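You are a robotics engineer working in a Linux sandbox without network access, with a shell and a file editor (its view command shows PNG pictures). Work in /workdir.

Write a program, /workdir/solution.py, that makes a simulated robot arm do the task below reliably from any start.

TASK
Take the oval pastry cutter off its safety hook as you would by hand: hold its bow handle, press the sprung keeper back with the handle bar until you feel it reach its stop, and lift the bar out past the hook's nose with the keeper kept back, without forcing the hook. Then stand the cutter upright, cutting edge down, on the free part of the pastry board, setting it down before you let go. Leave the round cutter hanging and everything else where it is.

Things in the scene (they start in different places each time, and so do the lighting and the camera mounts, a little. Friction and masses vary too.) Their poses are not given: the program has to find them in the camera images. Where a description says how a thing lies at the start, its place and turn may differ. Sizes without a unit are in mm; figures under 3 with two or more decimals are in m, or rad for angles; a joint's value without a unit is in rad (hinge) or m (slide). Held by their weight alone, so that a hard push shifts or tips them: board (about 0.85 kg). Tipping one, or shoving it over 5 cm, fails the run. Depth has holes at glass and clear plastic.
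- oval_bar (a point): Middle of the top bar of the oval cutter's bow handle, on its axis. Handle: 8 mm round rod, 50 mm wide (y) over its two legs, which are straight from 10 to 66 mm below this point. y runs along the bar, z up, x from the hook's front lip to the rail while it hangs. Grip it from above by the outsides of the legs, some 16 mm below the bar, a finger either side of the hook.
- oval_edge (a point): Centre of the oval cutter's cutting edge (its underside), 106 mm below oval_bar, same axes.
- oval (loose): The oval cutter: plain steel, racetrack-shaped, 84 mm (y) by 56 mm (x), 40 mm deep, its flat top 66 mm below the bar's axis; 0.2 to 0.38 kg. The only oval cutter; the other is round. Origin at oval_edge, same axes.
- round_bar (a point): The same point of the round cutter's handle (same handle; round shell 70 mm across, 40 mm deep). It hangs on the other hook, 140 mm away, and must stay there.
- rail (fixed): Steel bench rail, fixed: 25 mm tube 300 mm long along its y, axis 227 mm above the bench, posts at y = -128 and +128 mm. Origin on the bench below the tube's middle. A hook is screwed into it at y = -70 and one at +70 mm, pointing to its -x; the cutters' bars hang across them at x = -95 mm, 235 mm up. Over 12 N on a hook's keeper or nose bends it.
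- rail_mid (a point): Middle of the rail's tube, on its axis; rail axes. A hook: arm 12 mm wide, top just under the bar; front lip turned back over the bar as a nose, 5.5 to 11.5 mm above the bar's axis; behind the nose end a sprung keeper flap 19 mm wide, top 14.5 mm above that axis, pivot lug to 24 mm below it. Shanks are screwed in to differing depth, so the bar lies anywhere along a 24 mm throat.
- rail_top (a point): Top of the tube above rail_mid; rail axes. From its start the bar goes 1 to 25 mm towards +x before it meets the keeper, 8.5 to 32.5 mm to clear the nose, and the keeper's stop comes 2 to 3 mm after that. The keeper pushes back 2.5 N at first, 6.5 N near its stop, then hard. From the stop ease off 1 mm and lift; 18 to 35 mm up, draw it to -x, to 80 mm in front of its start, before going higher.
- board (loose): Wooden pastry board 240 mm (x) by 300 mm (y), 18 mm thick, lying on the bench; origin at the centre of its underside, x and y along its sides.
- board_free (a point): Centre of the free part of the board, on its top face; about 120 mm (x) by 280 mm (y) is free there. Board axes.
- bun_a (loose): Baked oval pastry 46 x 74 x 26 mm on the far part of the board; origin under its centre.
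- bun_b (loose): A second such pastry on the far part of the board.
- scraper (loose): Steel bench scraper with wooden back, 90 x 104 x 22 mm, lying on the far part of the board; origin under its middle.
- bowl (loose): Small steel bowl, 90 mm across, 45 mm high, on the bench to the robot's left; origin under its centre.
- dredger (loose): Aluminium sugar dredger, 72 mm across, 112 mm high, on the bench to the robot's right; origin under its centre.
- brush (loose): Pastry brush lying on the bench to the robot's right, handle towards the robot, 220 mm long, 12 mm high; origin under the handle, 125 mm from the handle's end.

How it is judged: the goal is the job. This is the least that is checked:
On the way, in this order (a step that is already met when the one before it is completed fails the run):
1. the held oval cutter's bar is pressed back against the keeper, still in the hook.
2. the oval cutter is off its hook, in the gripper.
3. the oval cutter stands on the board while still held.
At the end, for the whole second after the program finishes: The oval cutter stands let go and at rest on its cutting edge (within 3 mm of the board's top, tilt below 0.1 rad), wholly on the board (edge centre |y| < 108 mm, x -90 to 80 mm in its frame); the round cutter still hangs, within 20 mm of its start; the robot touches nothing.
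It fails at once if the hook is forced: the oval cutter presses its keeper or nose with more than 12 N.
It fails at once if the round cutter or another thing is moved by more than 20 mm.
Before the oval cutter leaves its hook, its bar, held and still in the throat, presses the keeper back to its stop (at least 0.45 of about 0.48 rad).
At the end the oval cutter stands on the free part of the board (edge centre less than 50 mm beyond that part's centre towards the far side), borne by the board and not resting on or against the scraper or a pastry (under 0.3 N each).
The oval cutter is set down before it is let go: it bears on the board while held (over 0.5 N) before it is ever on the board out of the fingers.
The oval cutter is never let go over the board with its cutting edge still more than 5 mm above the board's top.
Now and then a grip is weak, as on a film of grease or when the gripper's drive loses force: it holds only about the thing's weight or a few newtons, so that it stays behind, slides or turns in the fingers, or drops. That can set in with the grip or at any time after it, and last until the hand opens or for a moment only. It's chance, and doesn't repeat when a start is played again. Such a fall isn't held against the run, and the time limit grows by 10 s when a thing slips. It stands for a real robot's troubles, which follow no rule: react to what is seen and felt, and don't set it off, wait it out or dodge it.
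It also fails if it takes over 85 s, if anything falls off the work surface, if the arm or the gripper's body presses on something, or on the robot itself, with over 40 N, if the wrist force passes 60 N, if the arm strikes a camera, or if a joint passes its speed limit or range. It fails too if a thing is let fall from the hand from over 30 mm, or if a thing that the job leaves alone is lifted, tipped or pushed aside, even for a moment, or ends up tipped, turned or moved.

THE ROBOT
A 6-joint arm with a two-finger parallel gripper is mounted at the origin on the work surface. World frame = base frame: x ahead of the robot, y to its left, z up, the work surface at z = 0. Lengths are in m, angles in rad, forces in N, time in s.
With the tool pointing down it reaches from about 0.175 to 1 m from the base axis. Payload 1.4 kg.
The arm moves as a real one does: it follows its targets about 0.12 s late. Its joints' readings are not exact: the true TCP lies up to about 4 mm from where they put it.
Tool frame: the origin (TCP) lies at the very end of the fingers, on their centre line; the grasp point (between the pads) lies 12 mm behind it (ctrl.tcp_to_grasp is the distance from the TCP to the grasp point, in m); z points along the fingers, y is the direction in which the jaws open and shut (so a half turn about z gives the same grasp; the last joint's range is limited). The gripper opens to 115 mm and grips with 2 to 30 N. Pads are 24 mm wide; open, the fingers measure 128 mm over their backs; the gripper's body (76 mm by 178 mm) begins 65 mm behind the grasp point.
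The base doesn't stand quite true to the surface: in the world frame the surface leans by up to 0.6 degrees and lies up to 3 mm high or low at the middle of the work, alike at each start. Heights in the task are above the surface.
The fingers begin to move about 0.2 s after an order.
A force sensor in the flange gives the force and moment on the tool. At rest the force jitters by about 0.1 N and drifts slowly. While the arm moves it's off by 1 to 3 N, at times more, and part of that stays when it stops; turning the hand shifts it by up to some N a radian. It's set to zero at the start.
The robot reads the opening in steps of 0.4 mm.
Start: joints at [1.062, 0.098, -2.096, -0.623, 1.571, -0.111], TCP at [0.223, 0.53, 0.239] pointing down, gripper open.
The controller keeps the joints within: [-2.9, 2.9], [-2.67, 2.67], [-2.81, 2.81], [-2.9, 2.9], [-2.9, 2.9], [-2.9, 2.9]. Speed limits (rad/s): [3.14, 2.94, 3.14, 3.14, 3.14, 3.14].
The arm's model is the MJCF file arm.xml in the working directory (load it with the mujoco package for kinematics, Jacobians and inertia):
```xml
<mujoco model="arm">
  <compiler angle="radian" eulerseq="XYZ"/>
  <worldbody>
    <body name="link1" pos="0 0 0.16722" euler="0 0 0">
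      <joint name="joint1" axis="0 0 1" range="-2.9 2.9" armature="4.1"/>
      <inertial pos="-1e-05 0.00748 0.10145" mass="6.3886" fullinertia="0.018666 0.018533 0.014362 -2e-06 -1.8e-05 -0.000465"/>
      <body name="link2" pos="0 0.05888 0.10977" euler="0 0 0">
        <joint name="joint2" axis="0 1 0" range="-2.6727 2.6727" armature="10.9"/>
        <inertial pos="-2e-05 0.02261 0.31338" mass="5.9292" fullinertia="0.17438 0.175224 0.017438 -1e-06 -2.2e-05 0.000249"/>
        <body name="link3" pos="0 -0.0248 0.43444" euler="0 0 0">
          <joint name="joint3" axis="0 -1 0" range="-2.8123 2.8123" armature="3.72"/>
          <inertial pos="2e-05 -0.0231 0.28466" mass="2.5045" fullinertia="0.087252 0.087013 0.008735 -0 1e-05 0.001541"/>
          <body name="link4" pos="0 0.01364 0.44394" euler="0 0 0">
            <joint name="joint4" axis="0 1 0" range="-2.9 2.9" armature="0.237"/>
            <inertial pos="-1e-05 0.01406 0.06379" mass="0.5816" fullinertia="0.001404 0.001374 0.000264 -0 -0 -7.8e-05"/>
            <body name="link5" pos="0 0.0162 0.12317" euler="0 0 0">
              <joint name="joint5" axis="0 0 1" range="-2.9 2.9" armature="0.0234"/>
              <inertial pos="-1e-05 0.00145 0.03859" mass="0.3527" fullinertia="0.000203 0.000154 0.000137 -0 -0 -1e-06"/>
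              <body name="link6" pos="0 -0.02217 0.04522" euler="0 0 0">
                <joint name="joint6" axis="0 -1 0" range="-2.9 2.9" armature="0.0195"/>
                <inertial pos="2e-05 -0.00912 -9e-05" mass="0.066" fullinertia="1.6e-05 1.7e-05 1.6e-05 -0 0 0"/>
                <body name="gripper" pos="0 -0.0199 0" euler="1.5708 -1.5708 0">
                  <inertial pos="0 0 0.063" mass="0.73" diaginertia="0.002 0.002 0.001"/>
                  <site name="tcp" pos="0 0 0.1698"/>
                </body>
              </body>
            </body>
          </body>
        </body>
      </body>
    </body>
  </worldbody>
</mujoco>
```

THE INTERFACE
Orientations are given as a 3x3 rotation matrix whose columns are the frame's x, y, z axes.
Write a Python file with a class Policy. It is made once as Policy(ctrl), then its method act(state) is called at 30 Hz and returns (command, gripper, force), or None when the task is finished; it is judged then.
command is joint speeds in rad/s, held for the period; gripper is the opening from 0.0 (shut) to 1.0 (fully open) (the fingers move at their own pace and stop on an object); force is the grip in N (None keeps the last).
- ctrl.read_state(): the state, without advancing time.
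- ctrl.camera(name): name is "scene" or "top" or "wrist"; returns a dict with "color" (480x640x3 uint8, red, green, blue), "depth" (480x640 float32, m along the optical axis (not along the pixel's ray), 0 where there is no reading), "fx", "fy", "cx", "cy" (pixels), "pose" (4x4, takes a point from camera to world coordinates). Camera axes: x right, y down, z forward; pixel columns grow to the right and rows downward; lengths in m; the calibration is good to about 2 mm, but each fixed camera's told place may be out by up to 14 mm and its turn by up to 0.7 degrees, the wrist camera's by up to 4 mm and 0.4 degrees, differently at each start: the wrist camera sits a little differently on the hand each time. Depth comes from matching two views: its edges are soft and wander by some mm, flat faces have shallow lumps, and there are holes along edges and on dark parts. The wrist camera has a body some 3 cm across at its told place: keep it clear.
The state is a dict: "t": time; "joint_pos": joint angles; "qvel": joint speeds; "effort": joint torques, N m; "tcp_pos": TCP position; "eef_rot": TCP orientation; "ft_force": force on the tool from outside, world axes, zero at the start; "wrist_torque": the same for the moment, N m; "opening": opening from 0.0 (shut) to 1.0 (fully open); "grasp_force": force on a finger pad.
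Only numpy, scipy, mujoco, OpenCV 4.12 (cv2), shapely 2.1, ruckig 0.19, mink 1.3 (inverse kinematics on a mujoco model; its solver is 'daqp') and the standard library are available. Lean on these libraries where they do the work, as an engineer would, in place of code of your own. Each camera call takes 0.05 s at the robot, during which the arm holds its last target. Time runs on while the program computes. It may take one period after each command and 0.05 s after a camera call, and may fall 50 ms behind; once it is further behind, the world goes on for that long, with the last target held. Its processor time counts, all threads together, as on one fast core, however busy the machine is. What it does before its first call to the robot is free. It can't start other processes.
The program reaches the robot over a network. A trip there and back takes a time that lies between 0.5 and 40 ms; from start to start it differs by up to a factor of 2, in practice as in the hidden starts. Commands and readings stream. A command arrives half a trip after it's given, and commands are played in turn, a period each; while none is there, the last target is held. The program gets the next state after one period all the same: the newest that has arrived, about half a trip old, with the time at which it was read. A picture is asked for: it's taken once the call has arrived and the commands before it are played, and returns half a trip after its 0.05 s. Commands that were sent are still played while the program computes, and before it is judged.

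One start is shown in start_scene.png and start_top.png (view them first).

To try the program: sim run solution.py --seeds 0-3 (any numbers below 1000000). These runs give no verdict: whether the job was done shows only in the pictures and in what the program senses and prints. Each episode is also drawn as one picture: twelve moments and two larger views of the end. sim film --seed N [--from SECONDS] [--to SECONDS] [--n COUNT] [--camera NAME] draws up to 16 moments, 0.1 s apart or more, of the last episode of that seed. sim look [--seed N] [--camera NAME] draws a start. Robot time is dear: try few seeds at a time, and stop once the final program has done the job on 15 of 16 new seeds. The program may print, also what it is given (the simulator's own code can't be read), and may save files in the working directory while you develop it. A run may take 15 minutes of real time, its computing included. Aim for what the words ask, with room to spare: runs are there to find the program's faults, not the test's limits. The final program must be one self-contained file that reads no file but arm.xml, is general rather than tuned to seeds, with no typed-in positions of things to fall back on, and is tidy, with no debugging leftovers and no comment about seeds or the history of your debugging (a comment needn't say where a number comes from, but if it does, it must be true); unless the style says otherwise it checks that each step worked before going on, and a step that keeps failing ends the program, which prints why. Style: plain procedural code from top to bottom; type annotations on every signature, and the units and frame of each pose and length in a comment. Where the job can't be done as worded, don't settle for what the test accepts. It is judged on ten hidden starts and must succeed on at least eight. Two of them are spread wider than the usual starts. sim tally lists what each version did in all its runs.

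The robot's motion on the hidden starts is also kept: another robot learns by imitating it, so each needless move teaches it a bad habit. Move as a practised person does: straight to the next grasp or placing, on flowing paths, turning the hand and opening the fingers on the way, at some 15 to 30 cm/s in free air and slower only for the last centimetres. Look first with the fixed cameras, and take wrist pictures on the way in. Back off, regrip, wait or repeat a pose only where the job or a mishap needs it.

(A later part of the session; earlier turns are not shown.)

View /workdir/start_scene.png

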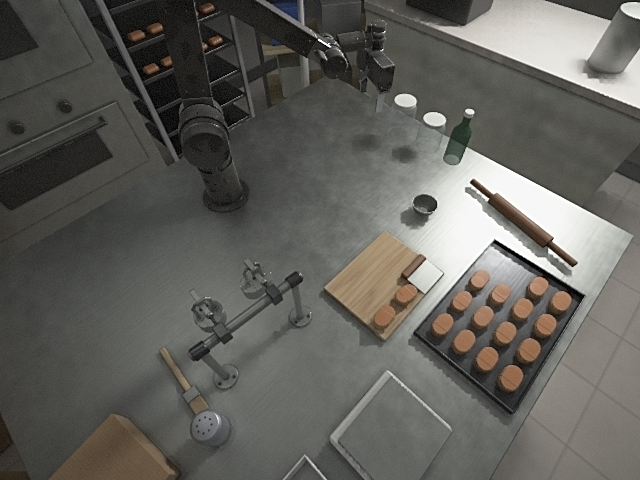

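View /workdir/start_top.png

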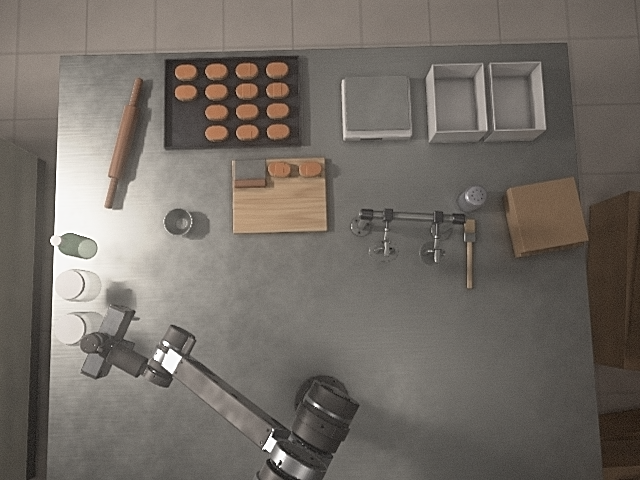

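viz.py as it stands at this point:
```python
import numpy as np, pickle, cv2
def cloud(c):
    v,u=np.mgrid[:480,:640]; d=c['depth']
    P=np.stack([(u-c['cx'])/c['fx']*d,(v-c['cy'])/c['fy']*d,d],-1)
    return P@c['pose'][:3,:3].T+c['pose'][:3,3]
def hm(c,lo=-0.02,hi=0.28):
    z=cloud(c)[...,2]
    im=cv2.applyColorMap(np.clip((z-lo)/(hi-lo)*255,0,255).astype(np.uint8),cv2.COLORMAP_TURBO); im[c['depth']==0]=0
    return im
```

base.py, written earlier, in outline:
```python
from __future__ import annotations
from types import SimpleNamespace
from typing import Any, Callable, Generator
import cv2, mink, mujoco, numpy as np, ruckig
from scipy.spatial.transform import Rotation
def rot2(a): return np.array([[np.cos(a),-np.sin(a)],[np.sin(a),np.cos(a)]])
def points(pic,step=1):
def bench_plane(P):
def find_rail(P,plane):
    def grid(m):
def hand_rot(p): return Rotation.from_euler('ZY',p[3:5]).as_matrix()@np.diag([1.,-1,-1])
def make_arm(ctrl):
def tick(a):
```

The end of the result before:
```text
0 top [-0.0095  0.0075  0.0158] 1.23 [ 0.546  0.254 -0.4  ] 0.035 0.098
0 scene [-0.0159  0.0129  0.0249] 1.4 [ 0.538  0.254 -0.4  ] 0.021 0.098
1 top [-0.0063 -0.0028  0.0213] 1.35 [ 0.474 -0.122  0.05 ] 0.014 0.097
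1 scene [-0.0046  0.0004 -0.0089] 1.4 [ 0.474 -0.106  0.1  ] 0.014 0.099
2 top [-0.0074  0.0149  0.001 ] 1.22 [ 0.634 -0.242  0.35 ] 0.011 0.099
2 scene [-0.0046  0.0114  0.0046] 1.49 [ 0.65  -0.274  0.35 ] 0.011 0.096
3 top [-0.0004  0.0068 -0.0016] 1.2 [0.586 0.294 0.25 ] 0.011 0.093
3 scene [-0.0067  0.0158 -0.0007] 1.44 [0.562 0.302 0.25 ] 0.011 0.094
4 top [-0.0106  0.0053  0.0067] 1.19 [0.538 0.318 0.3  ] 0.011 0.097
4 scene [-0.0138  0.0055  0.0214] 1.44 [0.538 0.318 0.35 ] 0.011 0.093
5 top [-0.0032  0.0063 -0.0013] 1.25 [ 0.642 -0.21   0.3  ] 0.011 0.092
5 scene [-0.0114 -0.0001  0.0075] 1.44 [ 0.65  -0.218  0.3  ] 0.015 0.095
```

```bash
cd /workdir; sim run look.py --seeds 0-2; python -c "
from viz import *
r,pics,L=pickle.load(open('data/w0.pkl','rb'))
cv2.imwrite('a.png',np.vstack([np.hstack([p['color'][...,::-1],hm(p,0.1,0.27)]) for p,s in [pics[i] for i in (0,1,4,5)]]))
np.set_printoptions(precision=4,suppress=True,linewidth=200)
print(L[::4][:,[0,1,2,3,6,7,8,9,10,11,17,18,19,20,21,22]])
"
```

View /workdir/a.png

```text
seed 0: ran (6.83 s, 0.1 s of it while the program computed)
  peaks (forces smoothed over 0.04 s; joint_speed as a share of its limit): {'wrist_N': 1.16, 'joint_speed': 0.25}
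  printed:
    [ 0.546  0.262 -0.35 ]
seed 1: ran (8.72 s, 0.1 s of it while the program computed)
  peaks (forces smoothed over 0.04 s; joint_speed as a share of its limit): {'wrist_N': 1.16, 'joint_speed': 0.22}
  printed:
    [ 0.634 -0.25   0.35 ]
seed 2: ran (6.77 s, 0.1 s of it while the program computed)
  peaks (forces smoothed over 0.04 s; joint_speed as a share of its limit): {'wrist_N': 1.21, 'joint_speed': 0.18}
  printed:
    [0.586 0.294 0.25 ]
seed 0 drawn, picture: /workdir/pics/film_9_0.png
seed 1 drawn, picture: /workdir/pics/film_9_1.png
seed 2 drawn, picture: /workdir/pics/film_9_2.png
3 run
[[ 0.1917  0.2227  0.53    0.2381  0.2227  0.53    0.2381  0.0774  0.0449  0.0109  0.      0.0003  0.0007  0.0015  0.      0.    ]
 [ 0.325   0.2227  0.53    0.2427  0.2227  0.53    0.2381 -0.0315  0.0931 -0.0731 -0.      0.0072 -0.0041 -0.0103  0.      0.    ]
 [ 0.4583  0.2227  0.53    0.2617  0.2222  0.5292  0.2429 -0.1664 -0.152  -1.0431 -0.      0.0264 -0.0198 -0.0412  0.      0.    ]
 [ 0.5917  0.2227  0.53    0.2923  0.2223  0.5293  0.2637 -1.5794  0.4804 -2.046   0.0001  0.0364 -0.0342 -0.0657  0.     -0.0001]
 [ 0.725   0.2273  0.5254  0.3215  0.2229  0.5299  0.2963 -1.4826 -0.9602 -0.5226  0.0106  0.033  -0.03   -0.0635  0.     -0.0075]
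 [ 0.8583  0.2443  0.508   0.3373  0.2296  0.5248  0.3265  0.1418 -0.975   0.3496  0.0377  0.0294 -0.0008 -0.0372  0.     -0.0338]
 [ 0.9917  0.2652  0.486   0.34    0.247   0.5075  0.3417  0.3112  0.8869 -0.0876  0.0488  0.0207  0.0195 -0.0108  0.     -0.0745]
 [ 1.125   0.286   0.464   0.34    0.2677  0.485   0.3437  1.2681  0.6187  0.0537  0.05    0.0153  0.0197 -0.0032  0.     -0.0902]
 [ 1.2583  0.3069  0.442   0.34    0.2884  0.4624  0.3424  1.6501 -0.6724 -0.1567  0.0507  0.0127  0.0153 -0.0021  0.     -0.0915]
 [ 1.3917  0.3278  0.42    0.34    0.3094  0.4404  0.3424  3.15   -0.1646 -0.6658  0.0514  0.0095  0.0122 -0.0019  0.     -0.091 ]
 [ 1.525   0.3487  0.398   0.34    0.3304  0.4184  0.3425  3.0519 -1.3914  0.458   0.0519  0.0058  0.009  -0.0015  0.     -0.0905]
 [ 1.6583  0.3695  0.376   0.34    0.3513  0.3964  0.3425  5.0099 -3.1584  0.7344  0.0521  0.002   0.0058 -0.001   0.     -0.0903]
 [ 1.85    0.3904  0.354   0.34    0.3759  0.3704  0.3425  5.3122 -4.2003 -0.6355  0.0416 -0.0022  0.0021 -0.0004 -0.0001 -0.0751]
 [ 1.9833  0.4113  0.332   0.34    0.3929  0.3523  0.3425  5.1067 -5.6078  0.0044  0.0516 -0.0061 -0.0012  0.0002 -0.0001 -0.0851]
 [ 2.1167  0.4313  0.3112  0.34    0.4131  0.33    0.3425  4.3946 -6.6501  1.0579  0.0483 -0.0115 -0.0057  0.0013 -0.0001 -0.0556]
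 [ 2.25    0.4418  0.3006  0.34    0.4321  0.3102  0.3425  6.0958 -7.546   0.8952  0.0246 -0.0096 -0.0039  0.002  -0.0001 -0.0206]
 [ 2.3833  0.4427  0.2997  0.34    0.4416  0.3009  0.3418  5.2003 -8.0499 -0.7662  0.0029 -0.0031  0.0003  0.0006 -0.0001 -0.0038]
 [ 2.5167  0.4427  0.2997  0.34    0.4425  0.3001  0.3411  5.1395 -7.3161 -0.3049  0.0007 -0.0015  0.0005  0.0002 -0.0001 -0.0005]
 [ 2.65    0.4427  0.2997  0.34    0.4426  0.3001  0.3411  5.3897 -7.2962 -0.3057  0.0007 -0.0015  0.0005 -0.0002 -0.0001 -0.0001]
 [ 2.85    0.4427  0.2998  0.34    0.4426  0.3001  0.3409  5.0964 -7.5528 -0.1665  0.0007 -0.0013  0.0004 -0.0002 -0.0001 -0.    ]
 [ 2.9833  0.4469  0.3043  0.3354  0.443   0.3003  0.3405  5.091  -7.7174  0.3332 -0.0033 -0.0188 -0.0052  0.0114 -0.0001 -0.0036]
 [ 3.1167  0.456   0.3223  0.3193  0.4483  0.3063  0.3353  5.5353 -8.335   0.175  -0.019  -0.0548 -0.014   0.0351 -0.0001 -0.0172]
 [ 3.25    0.4652  0.3454  0.3007  0.4577  0.3249  0.3188  5.5141 -8.382   0.8684 -0.025  -0.0635 -0.0195  0.0396 -0.0001 -0.0229]
 [ 3.4417  0.4739  0.3598  0.2872  0.4678  0.3504  0.2924  4.9651 -7.7244 -0.0337 -0.0086 -0.0279 -0.0136  0.0212  0.0001 -0.0089]
 [ 3.575   0.4761  0.362   0.285   0.474   0.3595  0.2863  5.4599 -7.6791 -0.4528 -0.0018 -0.0082 -0.0049  0.0049  0.0001 -0.0021]
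 [ 3.7083  0.4761  0.362   0.285   0.4763  0.3619  0.2849  5.1029 -8.0364 -0.4089 -0.0005  0.0003  0.0003  0.0003  0.0001 -0.0002]
 [ 3.8417  0.4761  0.362   0.285   0.4764  0.3619  0.2861  5.2961 -7.8791 -0.1829 -0.0005 -0.0014  0.0003 -0.0004  0.0001  0.    ]
 [ 3.975   0.4761  0.362   0.285   0.4764  0.362   0.2864  5.2575 -7.8776 -0.2639 -0.0004 -0.002   0.0003 -0.0005  0.0001  0.    ]
 [ 4.175   0.4737  0.3597  0.285   0.4762  0.3621  0.2863  5.2944 -7.7136 -0.0512  0.0012  0.0053  0.0081  0.0001  0.0001  0.0014]
 [ 4.3083  0.4654  0.3447  0.285   0.4728  0.3589  0.2851  6.01   -6.6272 -0.8056  0.0145  0.032   0.034   0.0013  0.0002  0.013 ]
 [ 4.4417  0.4567  0.3149  0.285   0.4639  0.3415  0.2842  5.6395 -6.929  -0.2912  0.0351  0.0503  0.0494  0.0003  0.0002  0.0321]
 [ 4.575   0.448   0.28    0.285   0.4548  0.3109  0.2848  5.5241 -6.7057 -0.9484  0.0461  0.0543  0.0508 -0.0034  0.0001  0.0434]
 [ 4.7083  0.4393  0.2495  0.285   0.4462  0.2763  0.2856  5.0186 -8.5683  0.5826  0.0428  0.0473  0.0419 -0.0078 -0.      0.0415]
 [ 4.9     0.4308  0.2334  0.285   0.4356  0.2432  0.2865  5.7378 -7.7562  0.139   0.0151  0.0195  0.0178 -0.0063 -0.0003  0.0166]
 [ 5.0333  0.4281  0.2305  0.285   0.4309  0.2338  0.2861  5.7609 -7.9021 -0.3808  0.0043  0.0083  0.0082 -0.0029 -0.0003  0.0046]
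 [ 5.1667  0.4281  0.2305  0.285   0.428   0.231   0.2854  5.0655 -8.047  -0.2032  0.001  -0.0007 -0.0002 -0.001  -0.0002  0.0006]
 [ 5.3     0.4281  0.2305  0.285   0.428   0.231   0.2853  5.5464 -7.4293 -0.1276  0.001  -0.0005 -0.0001 -0.0008 -0.0001  0.0001]
 [ 5.4333  0.4281  0.2305  0.285   0.428   0.2309  0.2852  5.3879 -7.3687 -0.1441  0.0007 -0.0002 -0.     -0.0006 -0.0001  0.    ]]
```

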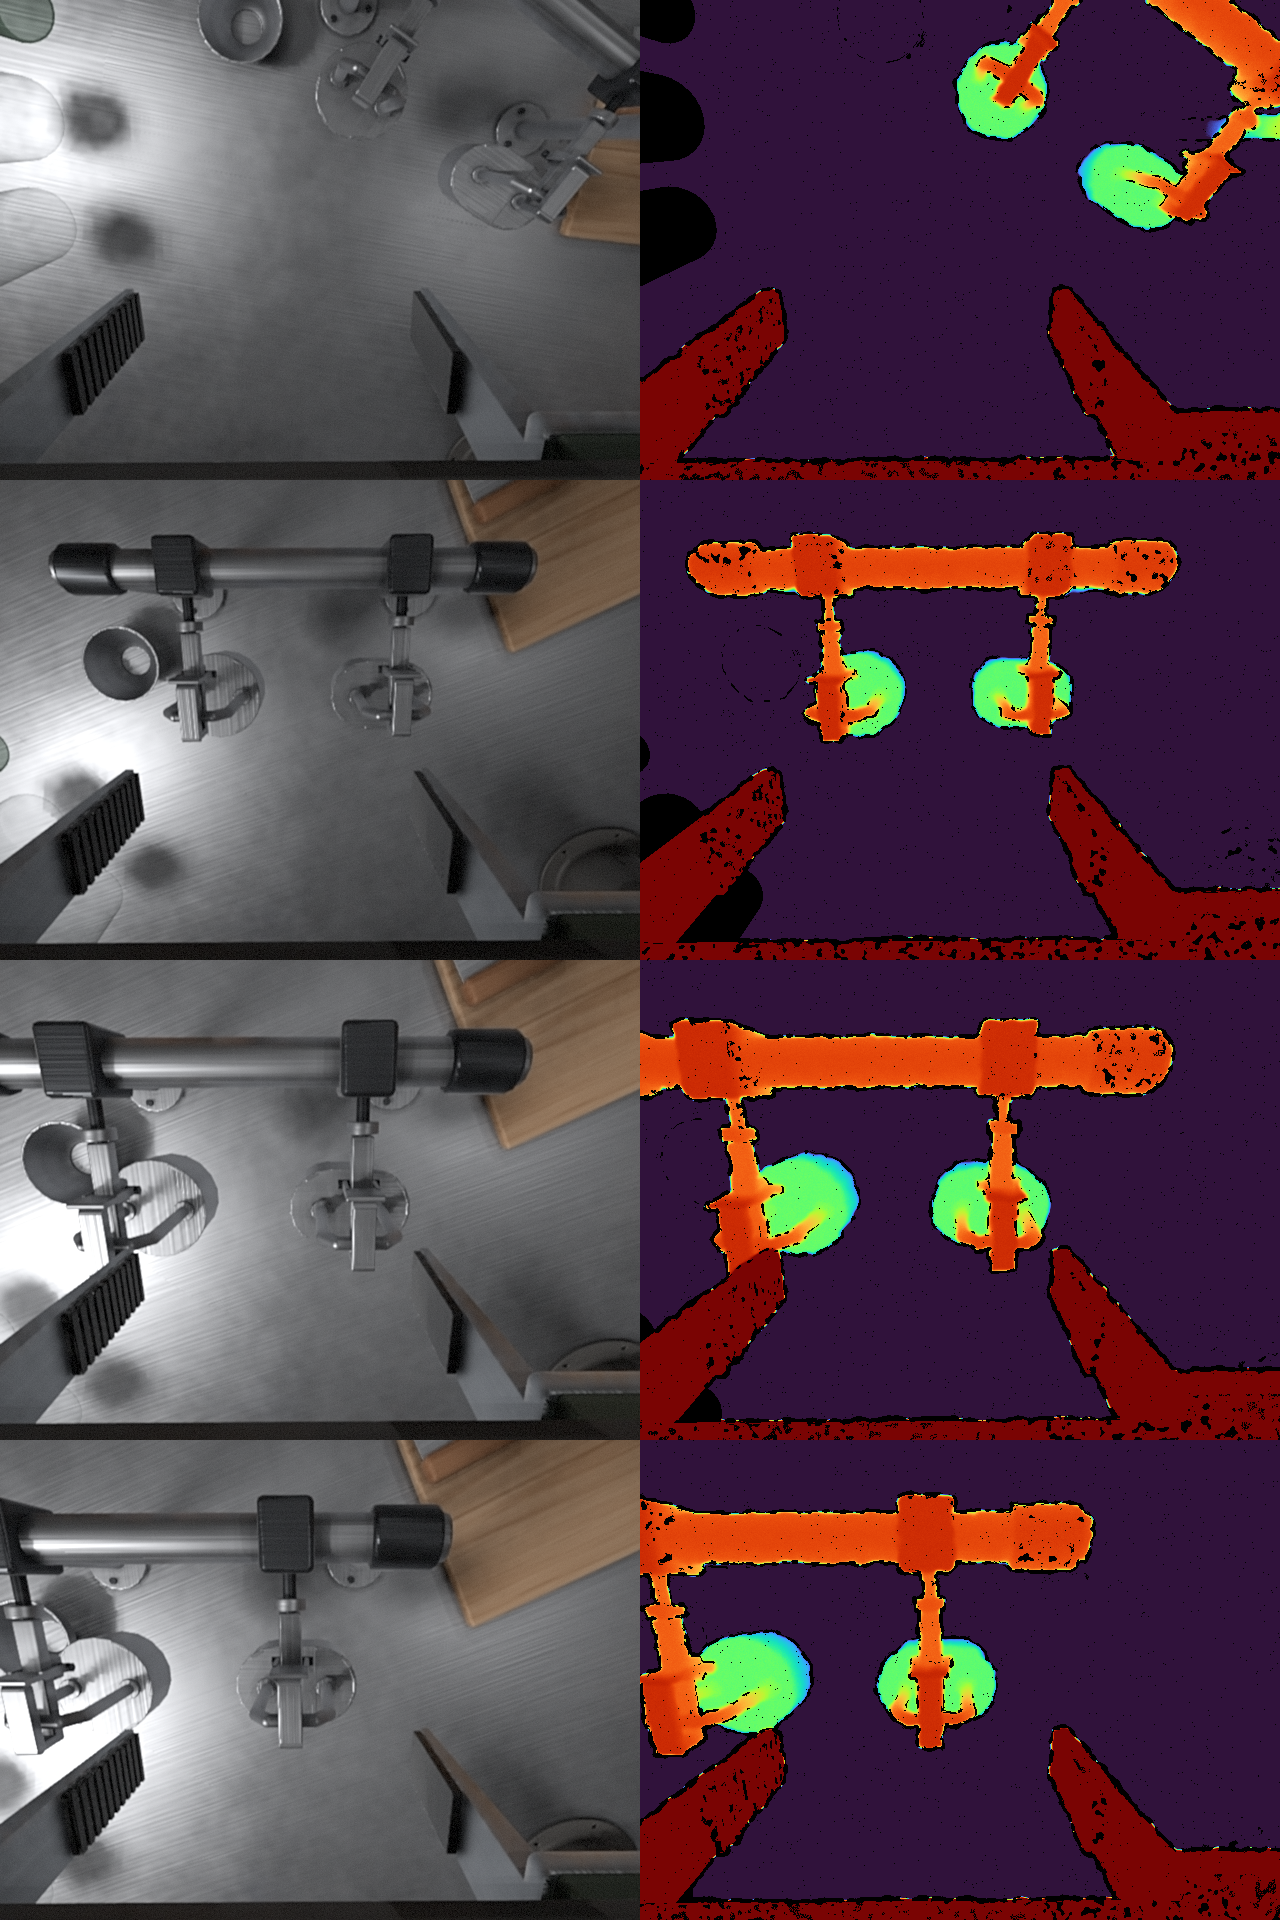

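```bash
cd /workdir; cat > t2.py <<'E'
from base import *
from viz import cloud
import pickle
np.set_printoptions(precision=4,suppress=True,linewidth=200)
def plot(X,Y,C,xr,yr,s,lo,hi):
    im=np.zeros((int((yr[1]-yr[0])*s),int((xr[1]-xr[0])*s),3),np.uint8)
    j=((X-xr[0])*s).astype(int);i=((yr[1]-Y)*s).astype(int);m=(i>=0)&(j>=0)&(i<im.shape[0]-1)&(j<im.shape[1]-1)
    col=cv2.applyColorMap(np.clip((C[m]-lo)/(hi-lo)*255,0,255).astype(np.uint8)[:,None],cv2.COLORMAP_TURBO)[:,0] if m.any() else 0
    for a in (0,1):
      for b in (0,1): im[i[m]+a,j[m]+b]=col
    for x in np.arange(np.ceil(xr[0]*100)/100,xr[1]-1e-4,0.01): im[::4,int((x-xr[0])*s)]=150 if abs(x)>1e-6 else 255
    for y in np.arange(np.ceil(yr[0]*100)/100+.01,yr[1]-1e-4,0.01): im[int((yr[1]-y)*s),::4]=150 if abs(y)>1e-6 else 255
    return im
if __name__=='__main__':
  rows=[]
  for k in range(6):
    d=pickle.load(open(f'data/s{k}.pkl','rb')); s=d['state']
    P=(points(d['wrist'])-s['tcp_pos'])@s['eef_rot']
    if k==0:
        T=np.eye(4);T[:3,:3]=s['eef_rot'];T[:3,3]=s['tcp_pos'];print(np.linalg.inv(T)@d['wrist']['pose'])
    P=P[(P[:,2]<0.02)]
    rows.append(np.hstack([plot(P[:,1],P[:,2],P[:,0],(-.09,.09),(-.07,.01),4000,-.02,.02)]+[plot(Q[:,0],Q[:,2],abs(Q[:,1]),(-.04,.04),(-.07,.01),4000,.05,.07) for Q in (P[P[:,1]>0.03],P[P[:,1]<-.03])]))
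  cv2.imwrite('a.png',np.vstack(rows))
  cv2.imwrite('b.png',np.vstack([np.hstack([pickle.load(open(f'data/s{k+j}.pkl','rb'))['wrist']['color'][260:,:,::-1] for j in range(2)]) for k in (0,2,4)]))
E
python t2.py
```

View /workdir/a.png

View /workdir/b.png

```text
[[-0.0003 -0.9625 -0.2711  0.0734]
 [ 1.     -0.0004  0.0003  0.0176]
 [-0.0004 -0.2711  0.9625 -0.1493]
 [ 0.      0.      0.      1.    ]]
```

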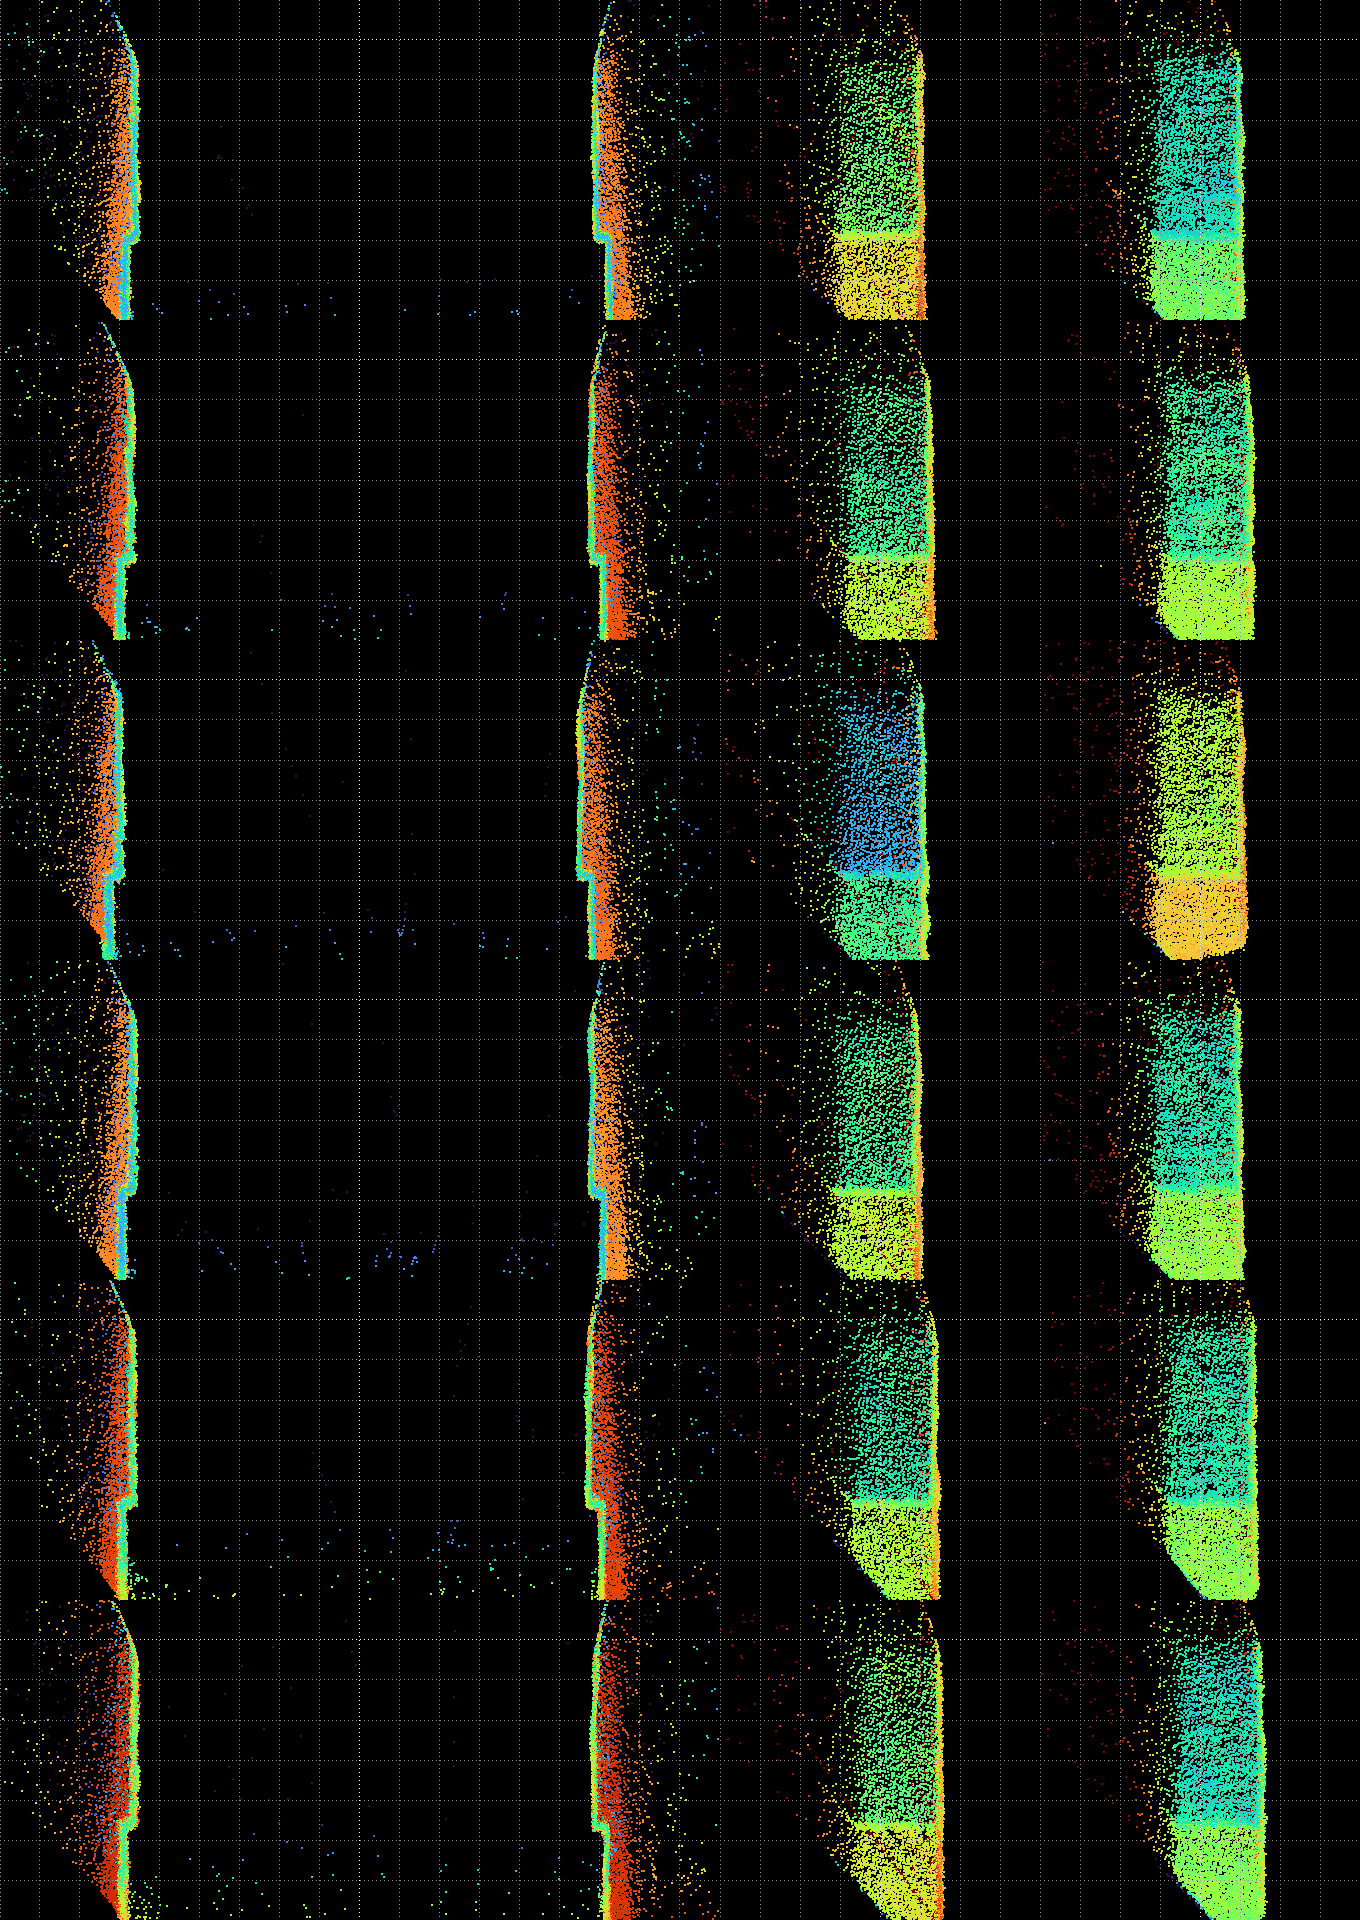

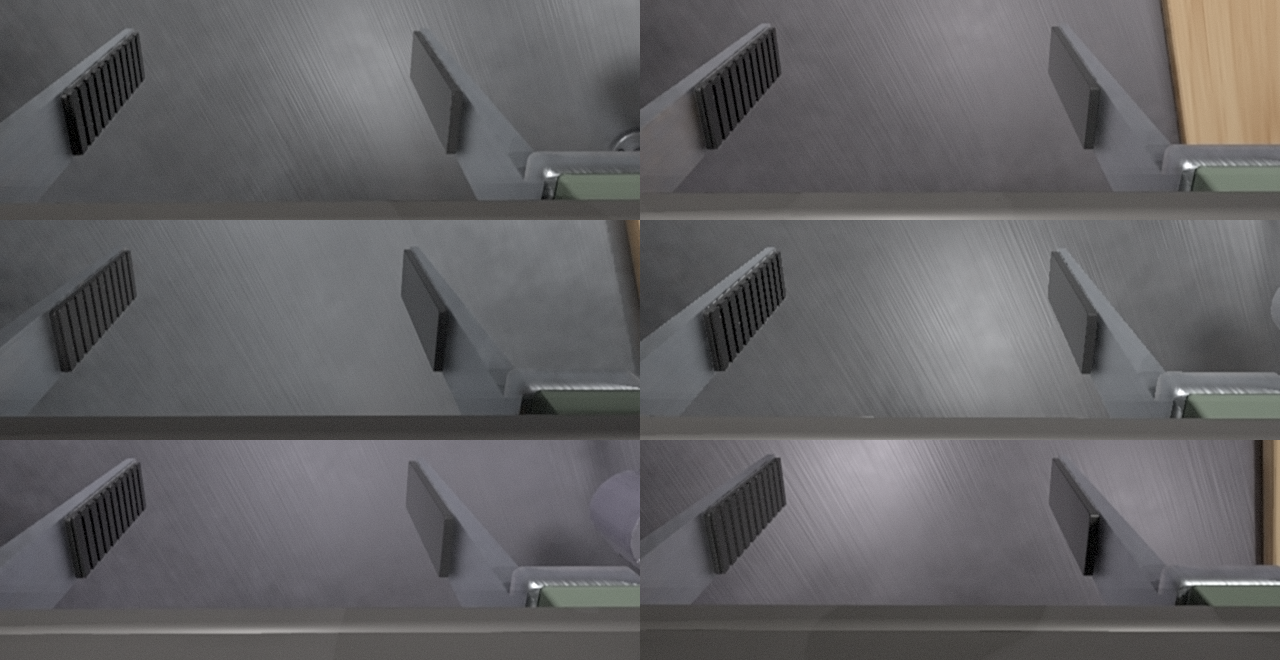

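```bash
cd /workdir; cat > t3.py <<'E'
from t2 import *
from scipy.optimize import least_squares
import time
def local(P,f): return np.c_[(P[:,:2]-f[:2])@rot2(f[3]),P[:,2]-f[2]]
def fit_rail(P,rail):
    for band,reach in ((0.05,0.15),(0.016,0.15)):
        L=local(P,rail)
        m=(abs(L[:,0])<band)&(abs(L[:,1])<reach)&(abs(L[:,2]-0.235)<0.02)
        if band<0.02: m&=(abs(abs(L[:,1])-0.07)>0.018)&(abs(L[:,1])<0.108)
        T=L[m]; T=T[::max(1,len(T)//800)]
        f=lambda p:np.hypot(T[:,0]-p[0]-p[1]*T[:,1],T[:,2]-0.227-p[2])-0.0125
        r=least_squares(f,[np.median(T[:,0]),0,np.median(T[:,2])-0.238],loss='soft_l1',f_scale=0.001,max_nfev=15); p=r.x
        rail=np.r_[rail[:2]+rot2(rail[3])@[p[0],0],rail[2]+p[2],rail[3]-p[1]]
        L=local(P,rail)
        H=L[(abs(L[:,0]+0.095)<0.03)&(abs(L[:,2]-0.247)<0.004)&(abs(L[:,1])<0.13)]
        ys=[np.median(H[H[:,1]*s>0,1])-s*0.07 for s in (-1,1) if (H[:,1]*s>0).sum()>30]
        rail[:2]+=rot2(rail[3])@[0,np.mean(ys)]
    return rail,np.median(abs(r.fun)),np.array(ys)
rows=[]
for k in range(3):
    r,pics,_=pickle.load(open(f'data/w{k}.pkl','rb'))
    for i,(p,s) in enumerate(pics):
        t=time.time();P=points(p);P=P[P[:,2]>0.1]
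        try: rail,e,ys=fit_rail(P,np.r_[r[:2],0,r[2]])
        except Exception as ex: print(ex); continue
        print(k,i,rail,e.round(4),ys,round(time.time()-t,3))
        L=local(P,rail);L=L[L[:,2]<0.26];L=L[np.argsort(L[:,2])]
        if (k==0 and i in(0,1,5)) or (k>0 and i==0):
            M=L[abs(L[:,1]+0.07)<0.03]
            rows.append(np.hstack([plot(-L[:,1],L[:,0],L[:,2],(-.13,.13),(-.14,.02),2500,.14,.26),plot(M[:,0],M[:,2],abs(M[:,1]+.07),(-.14,.02),(.16,.26),4000,0,.03)]))
cv2.imwrite('a.png',np.vstack(rows))
E
python t3.py
```

View /workdir/a.png

```text
0 0 [ 0.5383  0.261   0.0024 -0.362 ] 0.0006 [0.0083 0.0069] 0.042
0 1 [ 0.5361  0.262   0.003  -0.3412] 0.0006 [ 0.0007 -0.0007] 0.024
0 2 [ 0.5366  0.2618  0.0032 -0.345 ] 0.0005 [ 0.0009 -0.0013] 0.025
0 3 [ 0.5373  0.2622  0.0034 -0.3434] 0.0005 [0.0016 0.0001] 0.03
0 4 [ 0.5355  0.2614  0.0032 -0.3448] 0.0005 [ 0.0006 -0.0008] 0.022
0 5 [ 0.5348  0.2608  0.003  -0.3477] 0.0005 [ 0.0001 -0.0021] 0.023
1 0 [0.5644 0.2933 0.0028 0.2752] 0.0006 [ 0.0007 -0.0012] 0.023
1 1 [0.5631 0.2916 0.002  0.2741] 0.0005 [ 0.0012 -0.001 ] 0.026
1 2 [0.5635 0.2918 0.0024 0.2739] 0.0005 [ 0.0013 -0.001 ] 0.027
1 3 [0.5638 0.2927 0.0026 0.2742] 0.0004 [ 0.0018 -0.0006] 0.027
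1 4 [0.563  0.2912 0.0018 0.275 ] 0.0005 [ 0.0012 -0.0008] 0.026
1 5 [0.563  0.2906 0.0015 0.2749] 0.0004 [ 0.0005 -0.0015] 0.025
2 0 [ 0.6417 -0.2655 -0.001   0.3643] 0.0006 [0.0023 0.0009] 0.025
2 1 [ 0.6409 -0.2674 -0.0006  0.3638] 0.0006 [ 0.001 -0.001] 0.026
2 2 [ 0.6415 -0.267  -0.0006  0.362 ] 0.0005 [ 0.001  -0.0008] 0.027
2 3 [ 0.6419 -0.2667 -0.0005  0.361 ] 0.0005 [ 0.0021 -0.0001] 0.026
2 4 [ 0.6413 -0.2681 -0.0003  0.3616] 0.0005 [ 0.0009 -0.0013] 0.027
2 5 [ 0.6408 -0.2686 -0.0003  0.3635] 0.0005 [-0.0005 -0.0022] 0.025
```

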